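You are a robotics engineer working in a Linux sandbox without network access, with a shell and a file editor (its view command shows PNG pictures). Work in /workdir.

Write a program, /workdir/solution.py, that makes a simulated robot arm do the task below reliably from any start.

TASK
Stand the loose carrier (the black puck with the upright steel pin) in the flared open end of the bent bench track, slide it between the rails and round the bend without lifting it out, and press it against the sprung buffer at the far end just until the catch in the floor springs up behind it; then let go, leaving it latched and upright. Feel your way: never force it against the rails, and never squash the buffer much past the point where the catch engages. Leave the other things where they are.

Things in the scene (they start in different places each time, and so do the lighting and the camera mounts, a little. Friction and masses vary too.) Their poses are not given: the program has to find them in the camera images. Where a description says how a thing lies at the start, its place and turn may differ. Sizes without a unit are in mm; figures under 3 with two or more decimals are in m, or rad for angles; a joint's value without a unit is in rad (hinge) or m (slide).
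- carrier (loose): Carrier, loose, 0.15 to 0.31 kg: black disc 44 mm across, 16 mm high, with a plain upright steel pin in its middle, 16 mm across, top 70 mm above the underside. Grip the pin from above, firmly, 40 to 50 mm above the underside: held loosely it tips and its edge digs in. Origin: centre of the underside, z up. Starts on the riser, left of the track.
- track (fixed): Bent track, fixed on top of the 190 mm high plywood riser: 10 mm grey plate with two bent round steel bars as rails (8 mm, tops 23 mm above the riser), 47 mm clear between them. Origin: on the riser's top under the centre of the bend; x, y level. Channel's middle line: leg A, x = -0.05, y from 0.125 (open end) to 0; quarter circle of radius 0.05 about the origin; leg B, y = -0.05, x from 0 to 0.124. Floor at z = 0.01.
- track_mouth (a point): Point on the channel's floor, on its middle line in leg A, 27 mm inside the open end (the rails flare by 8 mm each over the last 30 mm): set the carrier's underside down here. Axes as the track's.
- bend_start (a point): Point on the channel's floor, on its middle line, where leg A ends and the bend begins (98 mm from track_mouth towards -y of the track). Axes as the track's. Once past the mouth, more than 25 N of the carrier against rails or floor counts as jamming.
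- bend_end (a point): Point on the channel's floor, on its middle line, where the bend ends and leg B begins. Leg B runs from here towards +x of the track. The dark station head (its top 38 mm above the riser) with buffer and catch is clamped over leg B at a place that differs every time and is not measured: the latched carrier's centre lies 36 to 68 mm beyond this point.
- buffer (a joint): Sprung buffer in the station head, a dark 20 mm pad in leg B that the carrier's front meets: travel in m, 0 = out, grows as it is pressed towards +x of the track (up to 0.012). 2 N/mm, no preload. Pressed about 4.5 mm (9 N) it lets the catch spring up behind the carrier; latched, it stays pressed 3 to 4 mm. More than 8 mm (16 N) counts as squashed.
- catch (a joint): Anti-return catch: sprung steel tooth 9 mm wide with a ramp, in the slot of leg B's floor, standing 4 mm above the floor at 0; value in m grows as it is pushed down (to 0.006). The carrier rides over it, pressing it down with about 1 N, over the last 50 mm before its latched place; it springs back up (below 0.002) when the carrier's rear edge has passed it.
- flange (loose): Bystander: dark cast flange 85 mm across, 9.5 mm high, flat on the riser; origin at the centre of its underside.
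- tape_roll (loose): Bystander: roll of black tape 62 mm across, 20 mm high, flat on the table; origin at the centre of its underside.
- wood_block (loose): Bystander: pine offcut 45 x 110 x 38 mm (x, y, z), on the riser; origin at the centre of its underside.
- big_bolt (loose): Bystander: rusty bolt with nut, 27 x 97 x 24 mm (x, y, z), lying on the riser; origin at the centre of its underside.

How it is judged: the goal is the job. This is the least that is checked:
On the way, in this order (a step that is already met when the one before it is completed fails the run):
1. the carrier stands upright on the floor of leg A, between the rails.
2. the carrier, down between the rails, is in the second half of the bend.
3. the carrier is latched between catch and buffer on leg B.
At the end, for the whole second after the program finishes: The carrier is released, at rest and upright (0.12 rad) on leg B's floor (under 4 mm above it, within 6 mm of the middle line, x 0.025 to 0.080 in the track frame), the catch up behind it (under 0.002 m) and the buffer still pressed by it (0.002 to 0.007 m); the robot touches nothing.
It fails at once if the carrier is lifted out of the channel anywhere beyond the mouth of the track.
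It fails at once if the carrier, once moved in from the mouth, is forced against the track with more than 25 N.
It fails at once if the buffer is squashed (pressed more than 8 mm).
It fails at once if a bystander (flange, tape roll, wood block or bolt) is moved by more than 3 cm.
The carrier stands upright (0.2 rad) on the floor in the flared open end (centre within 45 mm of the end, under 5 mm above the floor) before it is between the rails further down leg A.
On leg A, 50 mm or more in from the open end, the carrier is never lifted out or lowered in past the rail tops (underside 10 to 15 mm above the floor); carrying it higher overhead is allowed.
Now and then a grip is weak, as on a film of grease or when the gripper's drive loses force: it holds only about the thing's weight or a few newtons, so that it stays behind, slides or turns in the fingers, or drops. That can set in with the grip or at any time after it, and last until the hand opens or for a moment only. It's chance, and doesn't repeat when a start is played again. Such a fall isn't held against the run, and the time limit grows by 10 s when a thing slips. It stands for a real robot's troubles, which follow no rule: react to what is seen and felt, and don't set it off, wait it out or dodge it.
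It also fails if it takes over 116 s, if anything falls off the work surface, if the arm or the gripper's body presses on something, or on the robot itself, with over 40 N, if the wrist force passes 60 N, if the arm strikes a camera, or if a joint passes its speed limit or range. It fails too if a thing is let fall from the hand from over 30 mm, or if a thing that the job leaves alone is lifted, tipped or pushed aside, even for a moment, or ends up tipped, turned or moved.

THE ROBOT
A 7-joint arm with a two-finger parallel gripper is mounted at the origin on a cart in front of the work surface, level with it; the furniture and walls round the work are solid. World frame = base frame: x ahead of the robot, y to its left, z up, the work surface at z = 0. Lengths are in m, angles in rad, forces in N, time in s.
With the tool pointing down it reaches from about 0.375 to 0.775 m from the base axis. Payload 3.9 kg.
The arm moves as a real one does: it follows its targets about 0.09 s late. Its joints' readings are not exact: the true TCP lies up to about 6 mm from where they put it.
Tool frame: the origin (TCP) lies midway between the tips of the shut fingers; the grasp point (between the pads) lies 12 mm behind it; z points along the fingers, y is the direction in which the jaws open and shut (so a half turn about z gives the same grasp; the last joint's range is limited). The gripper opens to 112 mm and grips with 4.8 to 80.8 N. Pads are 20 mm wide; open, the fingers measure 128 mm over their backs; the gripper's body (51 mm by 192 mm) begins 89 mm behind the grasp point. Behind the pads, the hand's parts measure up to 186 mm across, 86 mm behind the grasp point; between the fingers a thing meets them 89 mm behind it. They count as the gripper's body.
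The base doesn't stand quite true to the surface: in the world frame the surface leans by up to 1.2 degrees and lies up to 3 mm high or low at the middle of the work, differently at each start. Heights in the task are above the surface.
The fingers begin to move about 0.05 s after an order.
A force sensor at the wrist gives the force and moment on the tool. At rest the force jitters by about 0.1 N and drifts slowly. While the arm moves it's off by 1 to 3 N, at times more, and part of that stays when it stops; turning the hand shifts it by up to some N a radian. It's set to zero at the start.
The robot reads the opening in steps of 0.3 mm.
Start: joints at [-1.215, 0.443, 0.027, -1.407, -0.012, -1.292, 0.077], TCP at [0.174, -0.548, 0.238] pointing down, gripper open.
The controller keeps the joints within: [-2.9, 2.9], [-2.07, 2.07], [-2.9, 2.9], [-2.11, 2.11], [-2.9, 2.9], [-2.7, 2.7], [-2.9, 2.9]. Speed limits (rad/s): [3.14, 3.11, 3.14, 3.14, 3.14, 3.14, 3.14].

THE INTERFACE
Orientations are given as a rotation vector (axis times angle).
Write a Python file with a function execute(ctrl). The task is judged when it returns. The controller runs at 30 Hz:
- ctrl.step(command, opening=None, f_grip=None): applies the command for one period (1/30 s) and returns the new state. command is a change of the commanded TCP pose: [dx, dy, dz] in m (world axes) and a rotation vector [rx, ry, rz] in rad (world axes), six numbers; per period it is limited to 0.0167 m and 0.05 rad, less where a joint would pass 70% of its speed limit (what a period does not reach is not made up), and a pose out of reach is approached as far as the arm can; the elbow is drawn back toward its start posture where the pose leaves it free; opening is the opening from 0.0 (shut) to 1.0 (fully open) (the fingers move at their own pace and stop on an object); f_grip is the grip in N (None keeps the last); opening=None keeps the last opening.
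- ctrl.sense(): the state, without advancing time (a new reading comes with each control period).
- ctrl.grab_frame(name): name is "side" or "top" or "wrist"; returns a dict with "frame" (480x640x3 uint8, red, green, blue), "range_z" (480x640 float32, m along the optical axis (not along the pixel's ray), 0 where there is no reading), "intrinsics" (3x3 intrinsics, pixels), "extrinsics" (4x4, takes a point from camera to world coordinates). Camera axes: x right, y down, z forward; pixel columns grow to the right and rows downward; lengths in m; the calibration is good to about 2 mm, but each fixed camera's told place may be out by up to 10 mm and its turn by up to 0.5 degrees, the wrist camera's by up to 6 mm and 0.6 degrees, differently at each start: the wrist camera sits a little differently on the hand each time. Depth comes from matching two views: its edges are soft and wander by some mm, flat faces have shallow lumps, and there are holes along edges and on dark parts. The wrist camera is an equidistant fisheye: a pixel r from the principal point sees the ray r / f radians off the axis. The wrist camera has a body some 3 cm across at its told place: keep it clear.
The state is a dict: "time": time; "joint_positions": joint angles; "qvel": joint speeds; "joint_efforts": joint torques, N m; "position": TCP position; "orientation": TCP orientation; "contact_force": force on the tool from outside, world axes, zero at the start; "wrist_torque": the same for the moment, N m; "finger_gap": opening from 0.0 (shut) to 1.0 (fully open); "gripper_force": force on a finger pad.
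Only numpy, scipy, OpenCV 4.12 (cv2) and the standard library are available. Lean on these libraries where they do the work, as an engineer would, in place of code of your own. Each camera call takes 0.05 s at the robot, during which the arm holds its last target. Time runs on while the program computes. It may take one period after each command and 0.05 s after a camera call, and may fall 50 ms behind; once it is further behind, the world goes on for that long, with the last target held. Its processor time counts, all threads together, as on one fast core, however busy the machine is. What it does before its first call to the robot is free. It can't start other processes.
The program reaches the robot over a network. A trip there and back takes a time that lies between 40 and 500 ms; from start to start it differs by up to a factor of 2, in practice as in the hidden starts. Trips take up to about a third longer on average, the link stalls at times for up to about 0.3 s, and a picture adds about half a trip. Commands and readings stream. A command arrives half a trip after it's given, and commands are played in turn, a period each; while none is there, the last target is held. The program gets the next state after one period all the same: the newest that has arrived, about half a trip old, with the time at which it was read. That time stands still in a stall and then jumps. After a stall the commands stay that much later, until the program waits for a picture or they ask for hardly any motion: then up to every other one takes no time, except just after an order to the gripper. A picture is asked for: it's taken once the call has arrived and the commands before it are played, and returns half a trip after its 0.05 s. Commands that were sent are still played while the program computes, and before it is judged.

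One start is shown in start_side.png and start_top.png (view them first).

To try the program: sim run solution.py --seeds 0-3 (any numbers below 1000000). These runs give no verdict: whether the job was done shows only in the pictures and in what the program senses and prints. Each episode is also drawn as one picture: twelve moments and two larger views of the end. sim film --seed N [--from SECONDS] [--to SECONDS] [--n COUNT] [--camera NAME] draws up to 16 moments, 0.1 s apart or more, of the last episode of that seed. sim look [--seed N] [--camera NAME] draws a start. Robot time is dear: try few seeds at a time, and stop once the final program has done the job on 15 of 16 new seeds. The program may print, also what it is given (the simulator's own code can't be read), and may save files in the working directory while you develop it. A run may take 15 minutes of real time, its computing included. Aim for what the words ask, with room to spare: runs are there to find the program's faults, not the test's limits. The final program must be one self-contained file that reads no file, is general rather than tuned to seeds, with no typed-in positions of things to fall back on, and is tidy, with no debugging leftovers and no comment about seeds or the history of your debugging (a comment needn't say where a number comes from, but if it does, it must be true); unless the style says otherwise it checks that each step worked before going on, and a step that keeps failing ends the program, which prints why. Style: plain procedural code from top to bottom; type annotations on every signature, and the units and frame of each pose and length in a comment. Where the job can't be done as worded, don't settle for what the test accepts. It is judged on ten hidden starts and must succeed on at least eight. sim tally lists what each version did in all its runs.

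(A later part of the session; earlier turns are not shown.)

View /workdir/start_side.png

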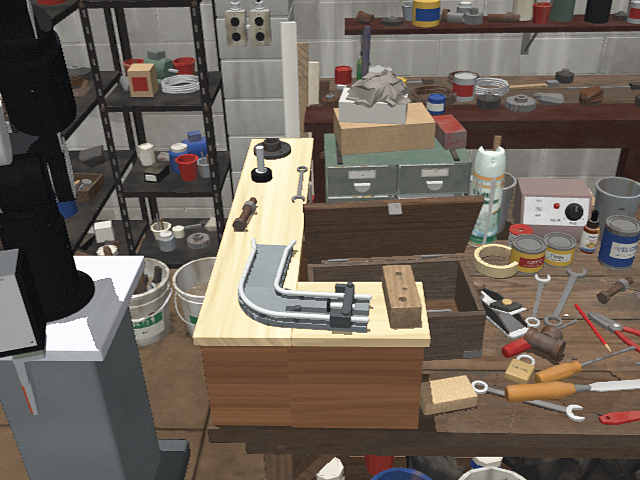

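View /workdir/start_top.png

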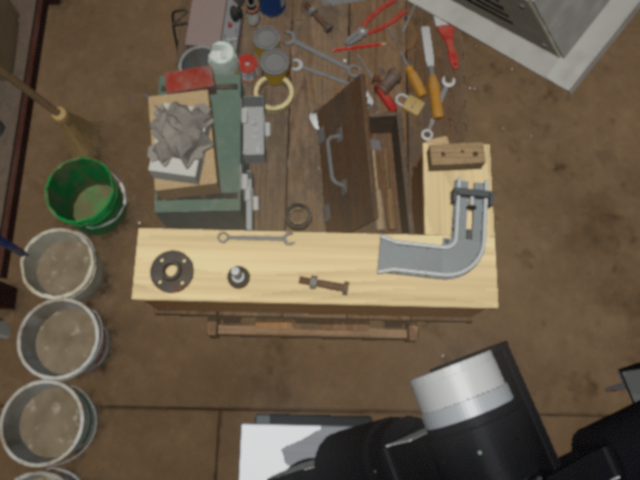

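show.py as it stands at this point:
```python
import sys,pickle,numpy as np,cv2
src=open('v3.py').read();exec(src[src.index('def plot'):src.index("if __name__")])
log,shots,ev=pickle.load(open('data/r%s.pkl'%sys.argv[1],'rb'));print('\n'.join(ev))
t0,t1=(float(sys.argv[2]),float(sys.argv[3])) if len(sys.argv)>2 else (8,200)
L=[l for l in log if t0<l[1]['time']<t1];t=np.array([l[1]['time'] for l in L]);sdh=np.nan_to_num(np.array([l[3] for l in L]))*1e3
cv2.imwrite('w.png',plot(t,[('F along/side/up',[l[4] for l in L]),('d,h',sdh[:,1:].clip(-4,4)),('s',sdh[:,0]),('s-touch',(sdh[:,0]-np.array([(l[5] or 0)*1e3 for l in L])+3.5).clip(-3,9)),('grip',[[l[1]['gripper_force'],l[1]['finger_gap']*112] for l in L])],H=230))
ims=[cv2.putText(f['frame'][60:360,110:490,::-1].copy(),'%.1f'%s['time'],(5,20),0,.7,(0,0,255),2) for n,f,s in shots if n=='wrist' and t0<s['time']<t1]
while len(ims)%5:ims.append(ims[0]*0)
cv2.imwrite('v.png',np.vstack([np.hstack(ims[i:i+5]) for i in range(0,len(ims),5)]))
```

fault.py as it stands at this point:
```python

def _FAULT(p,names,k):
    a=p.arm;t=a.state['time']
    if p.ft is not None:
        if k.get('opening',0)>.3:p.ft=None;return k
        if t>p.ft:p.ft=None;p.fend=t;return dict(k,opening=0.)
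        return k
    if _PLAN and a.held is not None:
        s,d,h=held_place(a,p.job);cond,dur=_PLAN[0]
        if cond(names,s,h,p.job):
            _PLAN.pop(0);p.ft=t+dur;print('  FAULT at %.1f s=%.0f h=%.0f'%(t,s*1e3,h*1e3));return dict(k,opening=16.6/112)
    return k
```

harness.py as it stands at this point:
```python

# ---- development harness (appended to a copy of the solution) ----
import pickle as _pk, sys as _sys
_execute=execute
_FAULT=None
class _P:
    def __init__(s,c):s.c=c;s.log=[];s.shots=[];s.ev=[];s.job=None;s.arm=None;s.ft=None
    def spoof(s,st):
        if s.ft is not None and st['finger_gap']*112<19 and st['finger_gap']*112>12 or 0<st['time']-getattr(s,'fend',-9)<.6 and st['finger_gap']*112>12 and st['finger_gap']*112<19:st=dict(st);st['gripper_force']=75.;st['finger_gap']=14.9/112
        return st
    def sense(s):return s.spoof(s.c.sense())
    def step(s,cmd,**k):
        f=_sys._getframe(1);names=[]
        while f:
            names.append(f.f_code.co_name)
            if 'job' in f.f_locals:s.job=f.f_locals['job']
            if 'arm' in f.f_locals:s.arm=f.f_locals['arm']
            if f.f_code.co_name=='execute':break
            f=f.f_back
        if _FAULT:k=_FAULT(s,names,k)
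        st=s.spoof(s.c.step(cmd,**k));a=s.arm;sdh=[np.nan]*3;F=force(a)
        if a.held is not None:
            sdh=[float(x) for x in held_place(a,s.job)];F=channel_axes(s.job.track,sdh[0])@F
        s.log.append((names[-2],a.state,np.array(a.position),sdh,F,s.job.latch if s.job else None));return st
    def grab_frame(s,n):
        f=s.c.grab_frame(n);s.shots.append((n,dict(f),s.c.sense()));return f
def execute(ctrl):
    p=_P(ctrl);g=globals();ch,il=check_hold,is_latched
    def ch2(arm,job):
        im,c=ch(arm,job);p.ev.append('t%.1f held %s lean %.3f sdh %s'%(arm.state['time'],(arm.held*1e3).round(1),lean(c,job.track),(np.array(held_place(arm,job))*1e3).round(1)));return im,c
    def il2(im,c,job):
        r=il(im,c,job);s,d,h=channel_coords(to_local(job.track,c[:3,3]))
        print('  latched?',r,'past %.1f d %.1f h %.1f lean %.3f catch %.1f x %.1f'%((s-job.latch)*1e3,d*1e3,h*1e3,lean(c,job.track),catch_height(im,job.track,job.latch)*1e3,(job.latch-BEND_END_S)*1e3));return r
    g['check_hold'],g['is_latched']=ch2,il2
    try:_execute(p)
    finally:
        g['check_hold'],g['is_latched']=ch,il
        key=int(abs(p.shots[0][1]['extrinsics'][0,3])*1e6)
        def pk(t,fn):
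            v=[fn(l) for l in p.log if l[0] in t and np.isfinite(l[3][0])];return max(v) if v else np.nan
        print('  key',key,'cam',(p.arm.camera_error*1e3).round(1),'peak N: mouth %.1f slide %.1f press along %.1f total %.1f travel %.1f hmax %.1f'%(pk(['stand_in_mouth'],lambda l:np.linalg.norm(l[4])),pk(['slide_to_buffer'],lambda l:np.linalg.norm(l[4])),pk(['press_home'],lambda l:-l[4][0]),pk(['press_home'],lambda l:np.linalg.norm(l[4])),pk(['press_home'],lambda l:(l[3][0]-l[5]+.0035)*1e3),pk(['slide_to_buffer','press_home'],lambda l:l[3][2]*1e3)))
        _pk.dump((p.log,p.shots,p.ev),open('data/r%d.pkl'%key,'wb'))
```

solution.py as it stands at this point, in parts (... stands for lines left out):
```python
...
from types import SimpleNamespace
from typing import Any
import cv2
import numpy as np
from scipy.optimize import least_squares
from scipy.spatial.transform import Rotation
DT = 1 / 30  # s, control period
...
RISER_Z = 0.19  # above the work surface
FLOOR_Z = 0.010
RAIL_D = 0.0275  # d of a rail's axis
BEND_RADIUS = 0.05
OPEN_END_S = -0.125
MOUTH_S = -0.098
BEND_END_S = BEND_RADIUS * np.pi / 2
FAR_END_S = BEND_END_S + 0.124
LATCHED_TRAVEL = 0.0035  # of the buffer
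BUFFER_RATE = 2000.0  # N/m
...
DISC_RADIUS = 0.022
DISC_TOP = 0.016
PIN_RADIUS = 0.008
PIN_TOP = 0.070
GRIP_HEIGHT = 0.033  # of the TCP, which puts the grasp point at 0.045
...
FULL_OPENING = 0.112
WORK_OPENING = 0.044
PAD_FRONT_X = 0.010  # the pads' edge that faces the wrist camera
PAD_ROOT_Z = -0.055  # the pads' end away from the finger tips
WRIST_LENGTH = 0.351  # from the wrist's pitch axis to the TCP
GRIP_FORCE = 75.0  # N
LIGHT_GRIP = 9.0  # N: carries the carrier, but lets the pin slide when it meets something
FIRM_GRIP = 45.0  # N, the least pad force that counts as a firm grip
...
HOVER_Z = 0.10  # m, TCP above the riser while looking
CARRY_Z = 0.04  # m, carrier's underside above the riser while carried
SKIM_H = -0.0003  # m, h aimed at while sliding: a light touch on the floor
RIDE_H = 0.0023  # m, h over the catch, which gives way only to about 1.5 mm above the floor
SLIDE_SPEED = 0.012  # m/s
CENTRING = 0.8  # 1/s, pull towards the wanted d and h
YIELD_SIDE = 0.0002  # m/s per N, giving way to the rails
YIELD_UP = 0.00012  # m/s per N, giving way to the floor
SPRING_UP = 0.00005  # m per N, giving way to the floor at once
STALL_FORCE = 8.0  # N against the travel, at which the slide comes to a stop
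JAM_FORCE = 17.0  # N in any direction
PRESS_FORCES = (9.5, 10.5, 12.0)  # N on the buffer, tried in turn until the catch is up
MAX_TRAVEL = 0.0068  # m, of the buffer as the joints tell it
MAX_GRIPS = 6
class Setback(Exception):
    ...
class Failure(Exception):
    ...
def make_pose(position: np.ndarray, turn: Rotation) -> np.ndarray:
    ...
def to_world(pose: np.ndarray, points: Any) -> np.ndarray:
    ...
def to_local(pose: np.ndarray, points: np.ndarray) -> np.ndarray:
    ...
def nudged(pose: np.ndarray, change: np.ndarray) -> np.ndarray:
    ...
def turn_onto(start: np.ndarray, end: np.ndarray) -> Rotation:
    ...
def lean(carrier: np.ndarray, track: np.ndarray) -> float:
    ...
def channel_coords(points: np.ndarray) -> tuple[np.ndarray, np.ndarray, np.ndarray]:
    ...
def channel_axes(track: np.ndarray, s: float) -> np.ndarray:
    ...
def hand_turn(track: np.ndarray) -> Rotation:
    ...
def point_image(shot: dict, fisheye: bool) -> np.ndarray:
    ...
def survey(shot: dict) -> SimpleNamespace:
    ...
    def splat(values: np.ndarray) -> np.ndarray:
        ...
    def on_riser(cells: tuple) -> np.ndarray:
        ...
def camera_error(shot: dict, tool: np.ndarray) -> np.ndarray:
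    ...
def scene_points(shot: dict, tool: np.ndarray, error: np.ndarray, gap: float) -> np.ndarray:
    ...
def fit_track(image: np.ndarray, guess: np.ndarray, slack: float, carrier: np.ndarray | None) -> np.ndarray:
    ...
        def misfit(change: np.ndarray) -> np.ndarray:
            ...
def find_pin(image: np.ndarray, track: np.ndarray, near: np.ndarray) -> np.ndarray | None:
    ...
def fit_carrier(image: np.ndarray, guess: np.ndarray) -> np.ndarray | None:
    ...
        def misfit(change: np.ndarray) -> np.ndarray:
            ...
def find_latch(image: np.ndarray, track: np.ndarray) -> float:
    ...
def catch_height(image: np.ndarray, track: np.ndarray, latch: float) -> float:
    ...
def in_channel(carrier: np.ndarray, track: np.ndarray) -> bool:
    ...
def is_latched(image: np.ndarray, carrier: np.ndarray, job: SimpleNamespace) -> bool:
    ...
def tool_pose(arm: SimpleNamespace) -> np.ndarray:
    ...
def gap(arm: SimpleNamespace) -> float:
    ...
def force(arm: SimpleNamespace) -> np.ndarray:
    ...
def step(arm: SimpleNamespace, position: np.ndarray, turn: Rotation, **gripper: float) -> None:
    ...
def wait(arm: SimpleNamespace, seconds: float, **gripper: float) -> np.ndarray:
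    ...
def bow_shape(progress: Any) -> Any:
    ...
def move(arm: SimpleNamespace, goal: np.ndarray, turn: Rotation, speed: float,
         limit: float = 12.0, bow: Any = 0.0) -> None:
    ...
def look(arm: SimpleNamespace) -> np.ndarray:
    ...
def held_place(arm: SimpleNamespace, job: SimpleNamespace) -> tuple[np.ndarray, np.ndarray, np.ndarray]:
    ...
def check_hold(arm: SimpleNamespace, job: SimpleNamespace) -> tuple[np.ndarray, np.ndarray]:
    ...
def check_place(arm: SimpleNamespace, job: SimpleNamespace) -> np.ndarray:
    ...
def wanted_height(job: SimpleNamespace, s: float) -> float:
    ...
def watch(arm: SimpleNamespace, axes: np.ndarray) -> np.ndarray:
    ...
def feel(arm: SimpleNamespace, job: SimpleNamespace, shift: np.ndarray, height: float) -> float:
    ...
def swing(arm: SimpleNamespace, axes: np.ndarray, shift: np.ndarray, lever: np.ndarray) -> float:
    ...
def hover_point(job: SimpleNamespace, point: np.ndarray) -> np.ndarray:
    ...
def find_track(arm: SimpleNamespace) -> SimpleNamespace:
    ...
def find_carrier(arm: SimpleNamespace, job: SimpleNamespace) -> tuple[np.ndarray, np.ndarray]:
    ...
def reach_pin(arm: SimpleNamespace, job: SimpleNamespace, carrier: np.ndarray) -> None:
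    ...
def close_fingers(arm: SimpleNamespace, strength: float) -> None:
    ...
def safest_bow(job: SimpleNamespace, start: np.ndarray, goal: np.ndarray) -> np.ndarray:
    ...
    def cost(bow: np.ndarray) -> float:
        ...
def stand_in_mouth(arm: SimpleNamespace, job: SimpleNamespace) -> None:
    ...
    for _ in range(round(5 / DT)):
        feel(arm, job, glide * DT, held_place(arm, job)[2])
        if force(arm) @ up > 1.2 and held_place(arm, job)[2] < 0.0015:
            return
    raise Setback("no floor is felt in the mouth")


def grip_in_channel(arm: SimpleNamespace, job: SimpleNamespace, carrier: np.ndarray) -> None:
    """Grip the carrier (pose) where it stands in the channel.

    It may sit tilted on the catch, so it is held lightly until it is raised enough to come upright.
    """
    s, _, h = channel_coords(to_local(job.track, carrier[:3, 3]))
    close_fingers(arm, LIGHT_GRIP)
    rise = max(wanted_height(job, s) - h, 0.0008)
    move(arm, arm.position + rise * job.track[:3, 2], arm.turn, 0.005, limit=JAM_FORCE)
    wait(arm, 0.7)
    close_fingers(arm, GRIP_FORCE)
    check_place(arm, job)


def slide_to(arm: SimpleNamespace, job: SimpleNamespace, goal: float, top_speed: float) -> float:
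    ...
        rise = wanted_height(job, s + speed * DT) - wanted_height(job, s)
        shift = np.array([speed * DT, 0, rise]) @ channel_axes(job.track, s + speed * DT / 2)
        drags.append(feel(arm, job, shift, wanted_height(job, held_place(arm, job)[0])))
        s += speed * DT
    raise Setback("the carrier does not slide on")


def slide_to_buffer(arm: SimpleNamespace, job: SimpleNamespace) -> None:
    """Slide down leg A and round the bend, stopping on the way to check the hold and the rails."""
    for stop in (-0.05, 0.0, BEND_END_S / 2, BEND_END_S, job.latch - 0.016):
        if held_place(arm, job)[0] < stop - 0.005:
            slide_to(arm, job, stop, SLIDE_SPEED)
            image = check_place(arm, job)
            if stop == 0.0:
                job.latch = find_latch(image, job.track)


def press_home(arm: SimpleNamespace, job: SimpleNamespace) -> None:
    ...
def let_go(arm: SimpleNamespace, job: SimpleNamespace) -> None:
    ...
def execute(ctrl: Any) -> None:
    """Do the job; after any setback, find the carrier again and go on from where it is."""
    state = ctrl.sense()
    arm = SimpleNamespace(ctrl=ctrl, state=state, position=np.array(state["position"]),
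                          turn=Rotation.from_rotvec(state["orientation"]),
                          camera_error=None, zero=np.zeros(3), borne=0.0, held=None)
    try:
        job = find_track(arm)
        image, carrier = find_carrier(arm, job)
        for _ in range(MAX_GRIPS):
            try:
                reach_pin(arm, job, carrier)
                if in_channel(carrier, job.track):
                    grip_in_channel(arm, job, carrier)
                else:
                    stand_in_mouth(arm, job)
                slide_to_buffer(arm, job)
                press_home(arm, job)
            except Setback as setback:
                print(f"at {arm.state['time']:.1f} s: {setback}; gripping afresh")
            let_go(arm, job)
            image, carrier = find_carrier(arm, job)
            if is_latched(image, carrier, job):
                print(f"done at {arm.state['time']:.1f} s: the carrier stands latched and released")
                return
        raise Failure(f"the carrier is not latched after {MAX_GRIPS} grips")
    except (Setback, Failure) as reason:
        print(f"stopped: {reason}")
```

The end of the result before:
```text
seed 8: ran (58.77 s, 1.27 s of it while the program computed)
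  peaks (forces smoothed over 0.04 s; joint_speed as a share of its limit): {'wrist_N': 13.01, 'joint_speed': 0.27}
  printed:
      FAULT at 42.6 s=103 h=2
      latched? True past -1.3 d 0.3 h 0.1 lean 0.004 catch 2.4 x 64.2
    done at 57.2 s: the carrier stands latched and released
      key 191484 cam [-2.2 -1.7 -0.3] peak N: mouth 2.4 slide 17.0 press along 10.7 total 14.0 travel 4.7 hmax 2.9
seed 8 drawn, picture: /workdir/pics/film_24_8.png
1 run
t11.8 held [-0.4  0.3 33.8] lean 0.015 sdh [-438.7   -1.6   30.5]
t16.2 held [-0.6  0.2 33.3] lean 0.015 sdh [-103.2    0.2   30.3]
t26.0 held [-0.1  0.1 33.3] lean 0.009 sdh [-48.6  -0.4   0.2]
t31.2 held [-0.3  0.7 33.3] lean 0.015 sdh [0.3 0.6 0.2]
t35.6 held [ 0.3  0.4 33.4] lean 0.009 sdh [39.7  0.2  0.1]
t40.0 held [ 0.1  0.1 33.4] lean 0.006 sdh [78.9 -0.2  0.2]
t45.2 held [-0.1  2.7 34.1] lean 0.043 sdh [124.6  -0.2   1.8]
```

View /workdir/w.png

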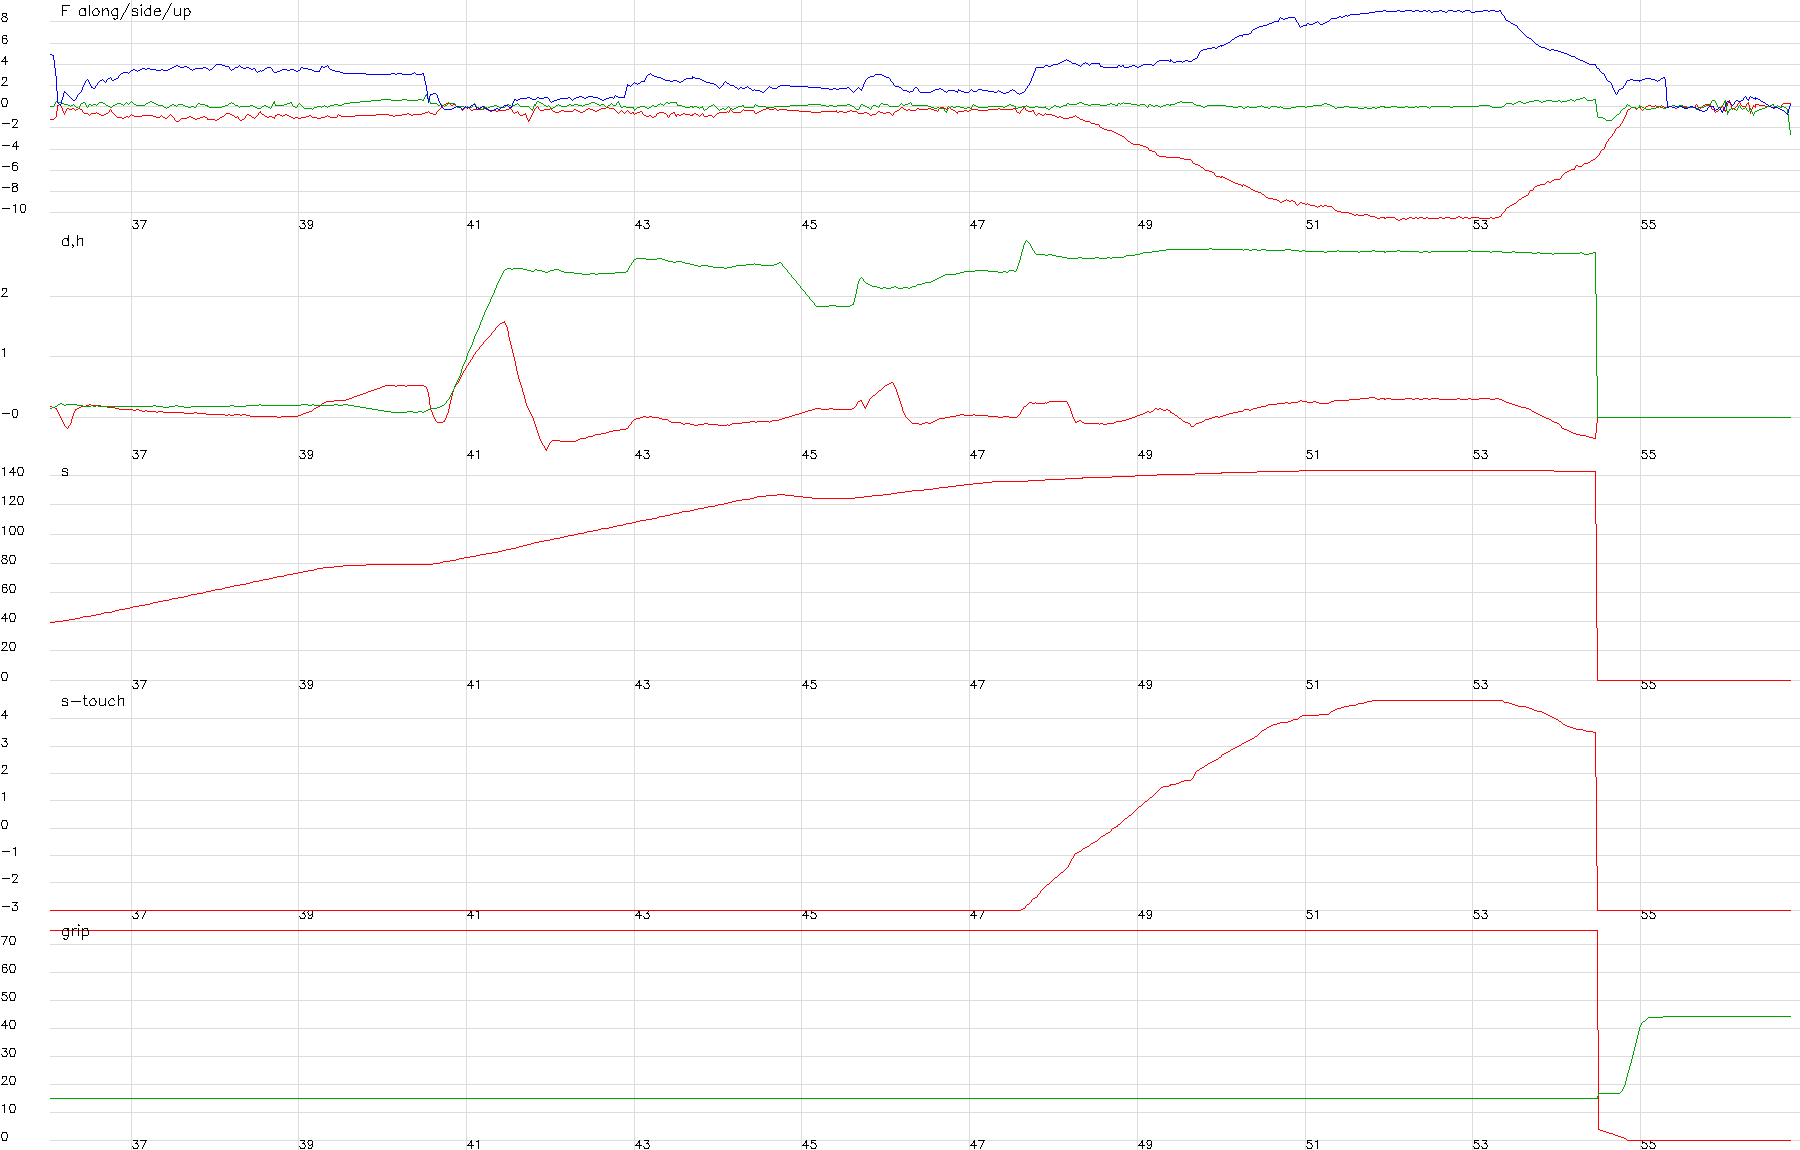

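```bash
cd /workdir; python3 show.py 191484 16 38 >/dev/null; cp w.png w2.png; python3 - <<'E'
import pickle,numpy as np
log,_,_=pickle.load(open('/workdir/data/r191484.pkl','rb'))
L=[l for l in log if l[0]=='slide_to_buffer'];l=max(L,key=lambda l:np.linalg.norm(l[4]));t=l[1]['time'];print(t)
import subprocess;print(subprocess.run(['python3','zz.py','191484',str(t-2.2),str(t+1.2)],capture_output=True,text=True).stdout)
E
cat > fault2.py <<'E'

def _FAULT(p,names,k):
    a=p.arm
    if _PLAN and a.held is not None and 'grip_in_channel' not in names:
        s,d,h=held_place(a,p.job)
        if _PLAN[0](names,s,h,p.job):
            _PLAN.pop(0);print('  FAULT at %.1f s=%.0f'%(a.state['time'],(s-p.job.latch)*1e3));return dict(k,f_grip=12.)
    return k
E
sed -i "s/peak N: mouth %.1f/peak N: regrip %.1f mouth %.1f/; s/round(1),pk(\['stand_in_mouth'\]/round(1),pk(['grip_in_channel'],lambda l:np.linalg.norm(l[4])),pk(['stand_in_mouth']/" harness.py
cat solution.py harness.py fault2.py > fc.py; echo "_PLAN=[lambda n,s,h,j:s>j.latch-.05 and h<.004,lambda n,s,h,j:s>j.latch-.025,lambda n,s,h,j:'swing' in n]" >> fc.py; sim run fc.py --seeds 9;  python3 show.py $(ls -t data/r* | head -1 | tr -dc 0-9) 33 120
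```

View /workdir/w2.png

View /workdir/w.png

```text
21.2417
19.09 stand_ cmd [ 440.46 -133.39  237.62] pos [ 440.5  -133.24  238.21] sdh [-103.04   -0.03    0.76] F [-0.05  0.17  0.01]
19.18 stand_ cmd [ 440.47 -133.79  237.55] pos [ 440.5  -133.23  238.13] sdh [-103.05   -0.02    0.68] F [-0.08  0.21  0.15]
19.35 stand_ cmd [ 440.48 -134.19  237.47] pos [ 440.49 -133.28  237.98] sdh [-103.     -0.01    0.53] F [0.01 0.14 0.19]
19.47 stand_ cmd [ 440.49 -134.59  237.41] pos [ 440.51 -133.64  237.95] sdh [-102.64   -0.01    0.49] F [-0.16  0.12  0.29]
19.61 stand_ cmd [ 440.51 -134.99  237.32] pos [ 440.51 -134.08  237.92] sdh [-102.2     0.01    0.46] F [-0.28  0.25  0.05]
19.74 stand_ cmd [ 440.53 -135.39  237.26] pos [ 440.52 -134.49  237.89] sdh [-101.79    0.01    0.43] F [-0.25  0.29  0.2 ]
19.87 stand_ cmd [ 440.54 -135.79  237.17] pos [ 440.53 -134.85  237.87] sdh [-101.43    0.02    0.41] F [-0.17  0.18  0.19]
20.01 stand_ cmd [ 440.55 -136.19  237.09] pos [ 440.55 -135.28  237.85] sdh [-100.99    0.01    0.39] F [-0.08  0.24  0.12]
20.15 stand_ cmd [ 440.57 -136.59  237.02] pos [ 440.54 -135.7   237.82] sdh [-100.57    0.03    0.36] F [-0.17  0.26  0.05]
20.26 stand_ cmd [ 440.58 -136.99  236.93] pos [ 440.55 -136.03  237.8 ] sdh [-100.25    0.04    0.34] F [-0.08  0.28  0.13]
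20.43 stand_ cmd [ 440.6  -137.39  236.9 ] pos [ 440.56 -136.49  237.78] sdh [-99.79   0.05   0.31] F [-0.27  0.32  0.94]
20.52 slide_ cmd [ 440.61 -137.72  236.89] pos [ 440.56 -136.77  237.77] sdh [-99.51   0.06   0.3 ] F [-0.39  0.34  1.52]
20.52 slide_ cmd [ 440.65 -138.52  236.87] pos [ 440.56 -136.77  237.77] sdh [-99.51   0.06   0.3 ] F [-0.39  0.34  1.52]
20.82 slide_ cmd [ 440.72 -139.99  236.94] pos [ 440.55 -137.58  237.75] sdh [-98.71   0.1    0.28] F [-0.86  0.11  3.47]
20.95 slide_ cmd [ 440.8  -141.58  237.  ] pos [ 440.53 -137.8   237.76] sdh [-98.48   0.13   0.28] F [-1.03  0.13  3.99]
21.07 slide_ cmd [ 440.88 -143.18  237.05] pos [ 440.49 -138.13  237.75] sdh [-98.16   0.18   0.27] F [-1.44  0.21  4.82]
21.21 slide_ cmd [ 440.99 -144.77  237.13] pos [ 440.28 -139.06  237.7 ] sdh [-97.24   0.44   0.22] F [-2.53 -0.28 11.44]
21.35 slide_ cmd [ 441.1  -145.99  237.81] pos [ 440.22 -140.38  237.68] sdh [-95.93   0.55   0.19] F [-3.97  0.38 14.79]
21.49 slide_ cmd [ 441.2  -146.98  237.98] pos [ 440.36 -142.16  237.68] sdh [-94.13   0.48   0.18] F [-3.31  0.43 14.48]
21.61 slide_ cmd [ 441.28 -148.04  238.15] pos [ 440.52 -143.62  237.69] sdh [-92.67   0.39   0.18] F [-3.44  0.7  14.14]
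21.76 slide_ cmd [ 441.35 -149.13  238.07] pos [ 440.76 -145.5   237.72] sdh [-90.77   0.22   0.2 ] F [-2.25  0.37  9.15]
21.88 slide_ cmd [ 441.42 -150.47  238.15] pos [ 440.96 -146.57  237.73] sdh [-89.69   0.07   0.21] F [-2.34  0.65  9.26]
22.02 slide_ cmd [ 441.47 -151.86  238.19] pos [ 441.15 -147.61  237.74] sdh [-88.64  -0.09   0.21] F [-1.77  0.16  7.85]
22.14 slide_ cmd [ 441.52 -153.35  238.2 ] pos [ 441.35 -148.67  237.76] sdh [-87.57  -0.24   0.23] F [-1.41  0.47  6.  ]
22.27 slide_ cmd [ 441.56 -154.93  238.03] pos [ 441.32 -149.9   237.81] sdh [-86.36  -0.12   0.27] F [-0.71 -0.03  2.66]
22.39 slide_ cmd [ 441.63 -156.53  237.9 ] pos [ 441.1  -151.24  237.87] sdh [-85.03   0.21   0.32] F [-0.21 -0.04 -0.01]

seed 9: stopped at 10.79 s: the program stopped with an error, or used up its computing time (10.79 s, 0.59 s of it while the program computed)
  peaks (forces smoothed over 0.04 s; joint_speed as a share of its limit): {'wrist_N': 41.03, 'joint_speed': 0.27}
  printed:
    Traceback (most recent call last):
      File "/workdir/fc.py", line 793, in execute
        print('  key',key,'cam',(p.arm.camera_error*1e3).round(1),'peak N: regrip %.1f mouth %.1f slide %.1f press along %.1f total %.1f travel %.1f hmax %.1f'%(pk(['stand_in_mouth'],lambda l:np.linalg.norm(l[4])),pk(['slide_to_buffer'],lambda l:np.linalg.norm(l[4])),pk(['press_home'],lambda l:-l[4][0]),pk(['press_home'],lambda l:np.linalg.norm(l[4])),pk(['press_home'],lambda l:(l[3][0]-l[5]+.0035)*1e3),pk(['slide_to_buffer','press_home'],lambda l:l[3][2]*1e3)))
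                                                                  ~~~~~~~~~~~~~~~~~~~~~~~~~~~~~~~~~~~~~~~~~~~~~~~~~~~~~~~~~~~~~~~~~~~~~~~~~~~~~~~~~~~~~~~~~~~~~^~~~~~~~~~~~~~~~~~~~~~~~~~~~~~~~~~~~~~~~~~~~~~~~~~~~~~~~~~~~~~~~~~~~~~~~~~~~~~~~~~~~~~~~~~~~~~~~~~~~~~~~~~~~~~~~~~~~~~~~~~~~~~~~~~~~~~~~~~~~~~~~~~~~~~~~~~~~~~~~~~~~~~~~~~~~~~~~~~~~~~~~~~~~~~~~~~~~~~~~~~~~~~~~~~~~~~~~~~~~~~~~~~~~~~~~~~~~~~~~~~~~~~~~~~~~~~~~~~~~~~~~~~~~~~~~~~~~~~~~~~~~~~~~~~~~~~~~~~~~~~~~~~
    TypeError: not enough arguments for format string
    at 9.8 s: the pin is no longer tight between the fingers; gripping afresh
    stopped: the hand met something on its way
seed 9 drawn, picture: /workdir/pics/film_25_9.png
1 run
t11.8 held [-0.4  0.3 33.8] lean 0.015 sdh [-438.7   -1.6   30.5]
t16.2 held [-0.6  0.2 33.3] lean 0.015 sdh [-103.2    0.2   30.3]
t26.0 held [-0.1  0.1 33.3] lean 0.009 sdh [-48.6  -0.4   0.2]
t31.2 held [-0.3  0.7 33.3] lean 0.015 sdh [0.3 0.6 0.2]
t35.6 held [ 0.3  0.4 33.4] lean 0.009 sdh [39.7  0.2  0.1]
t40.0 held [ 0.1  0.1 33.4] lean 0.006 sdh [78.9 -0.2  0.2]
t45.2 held [-0.1  2.7 34.1] lean 0.043 sdh [124.6  -0.2   1.8]
```

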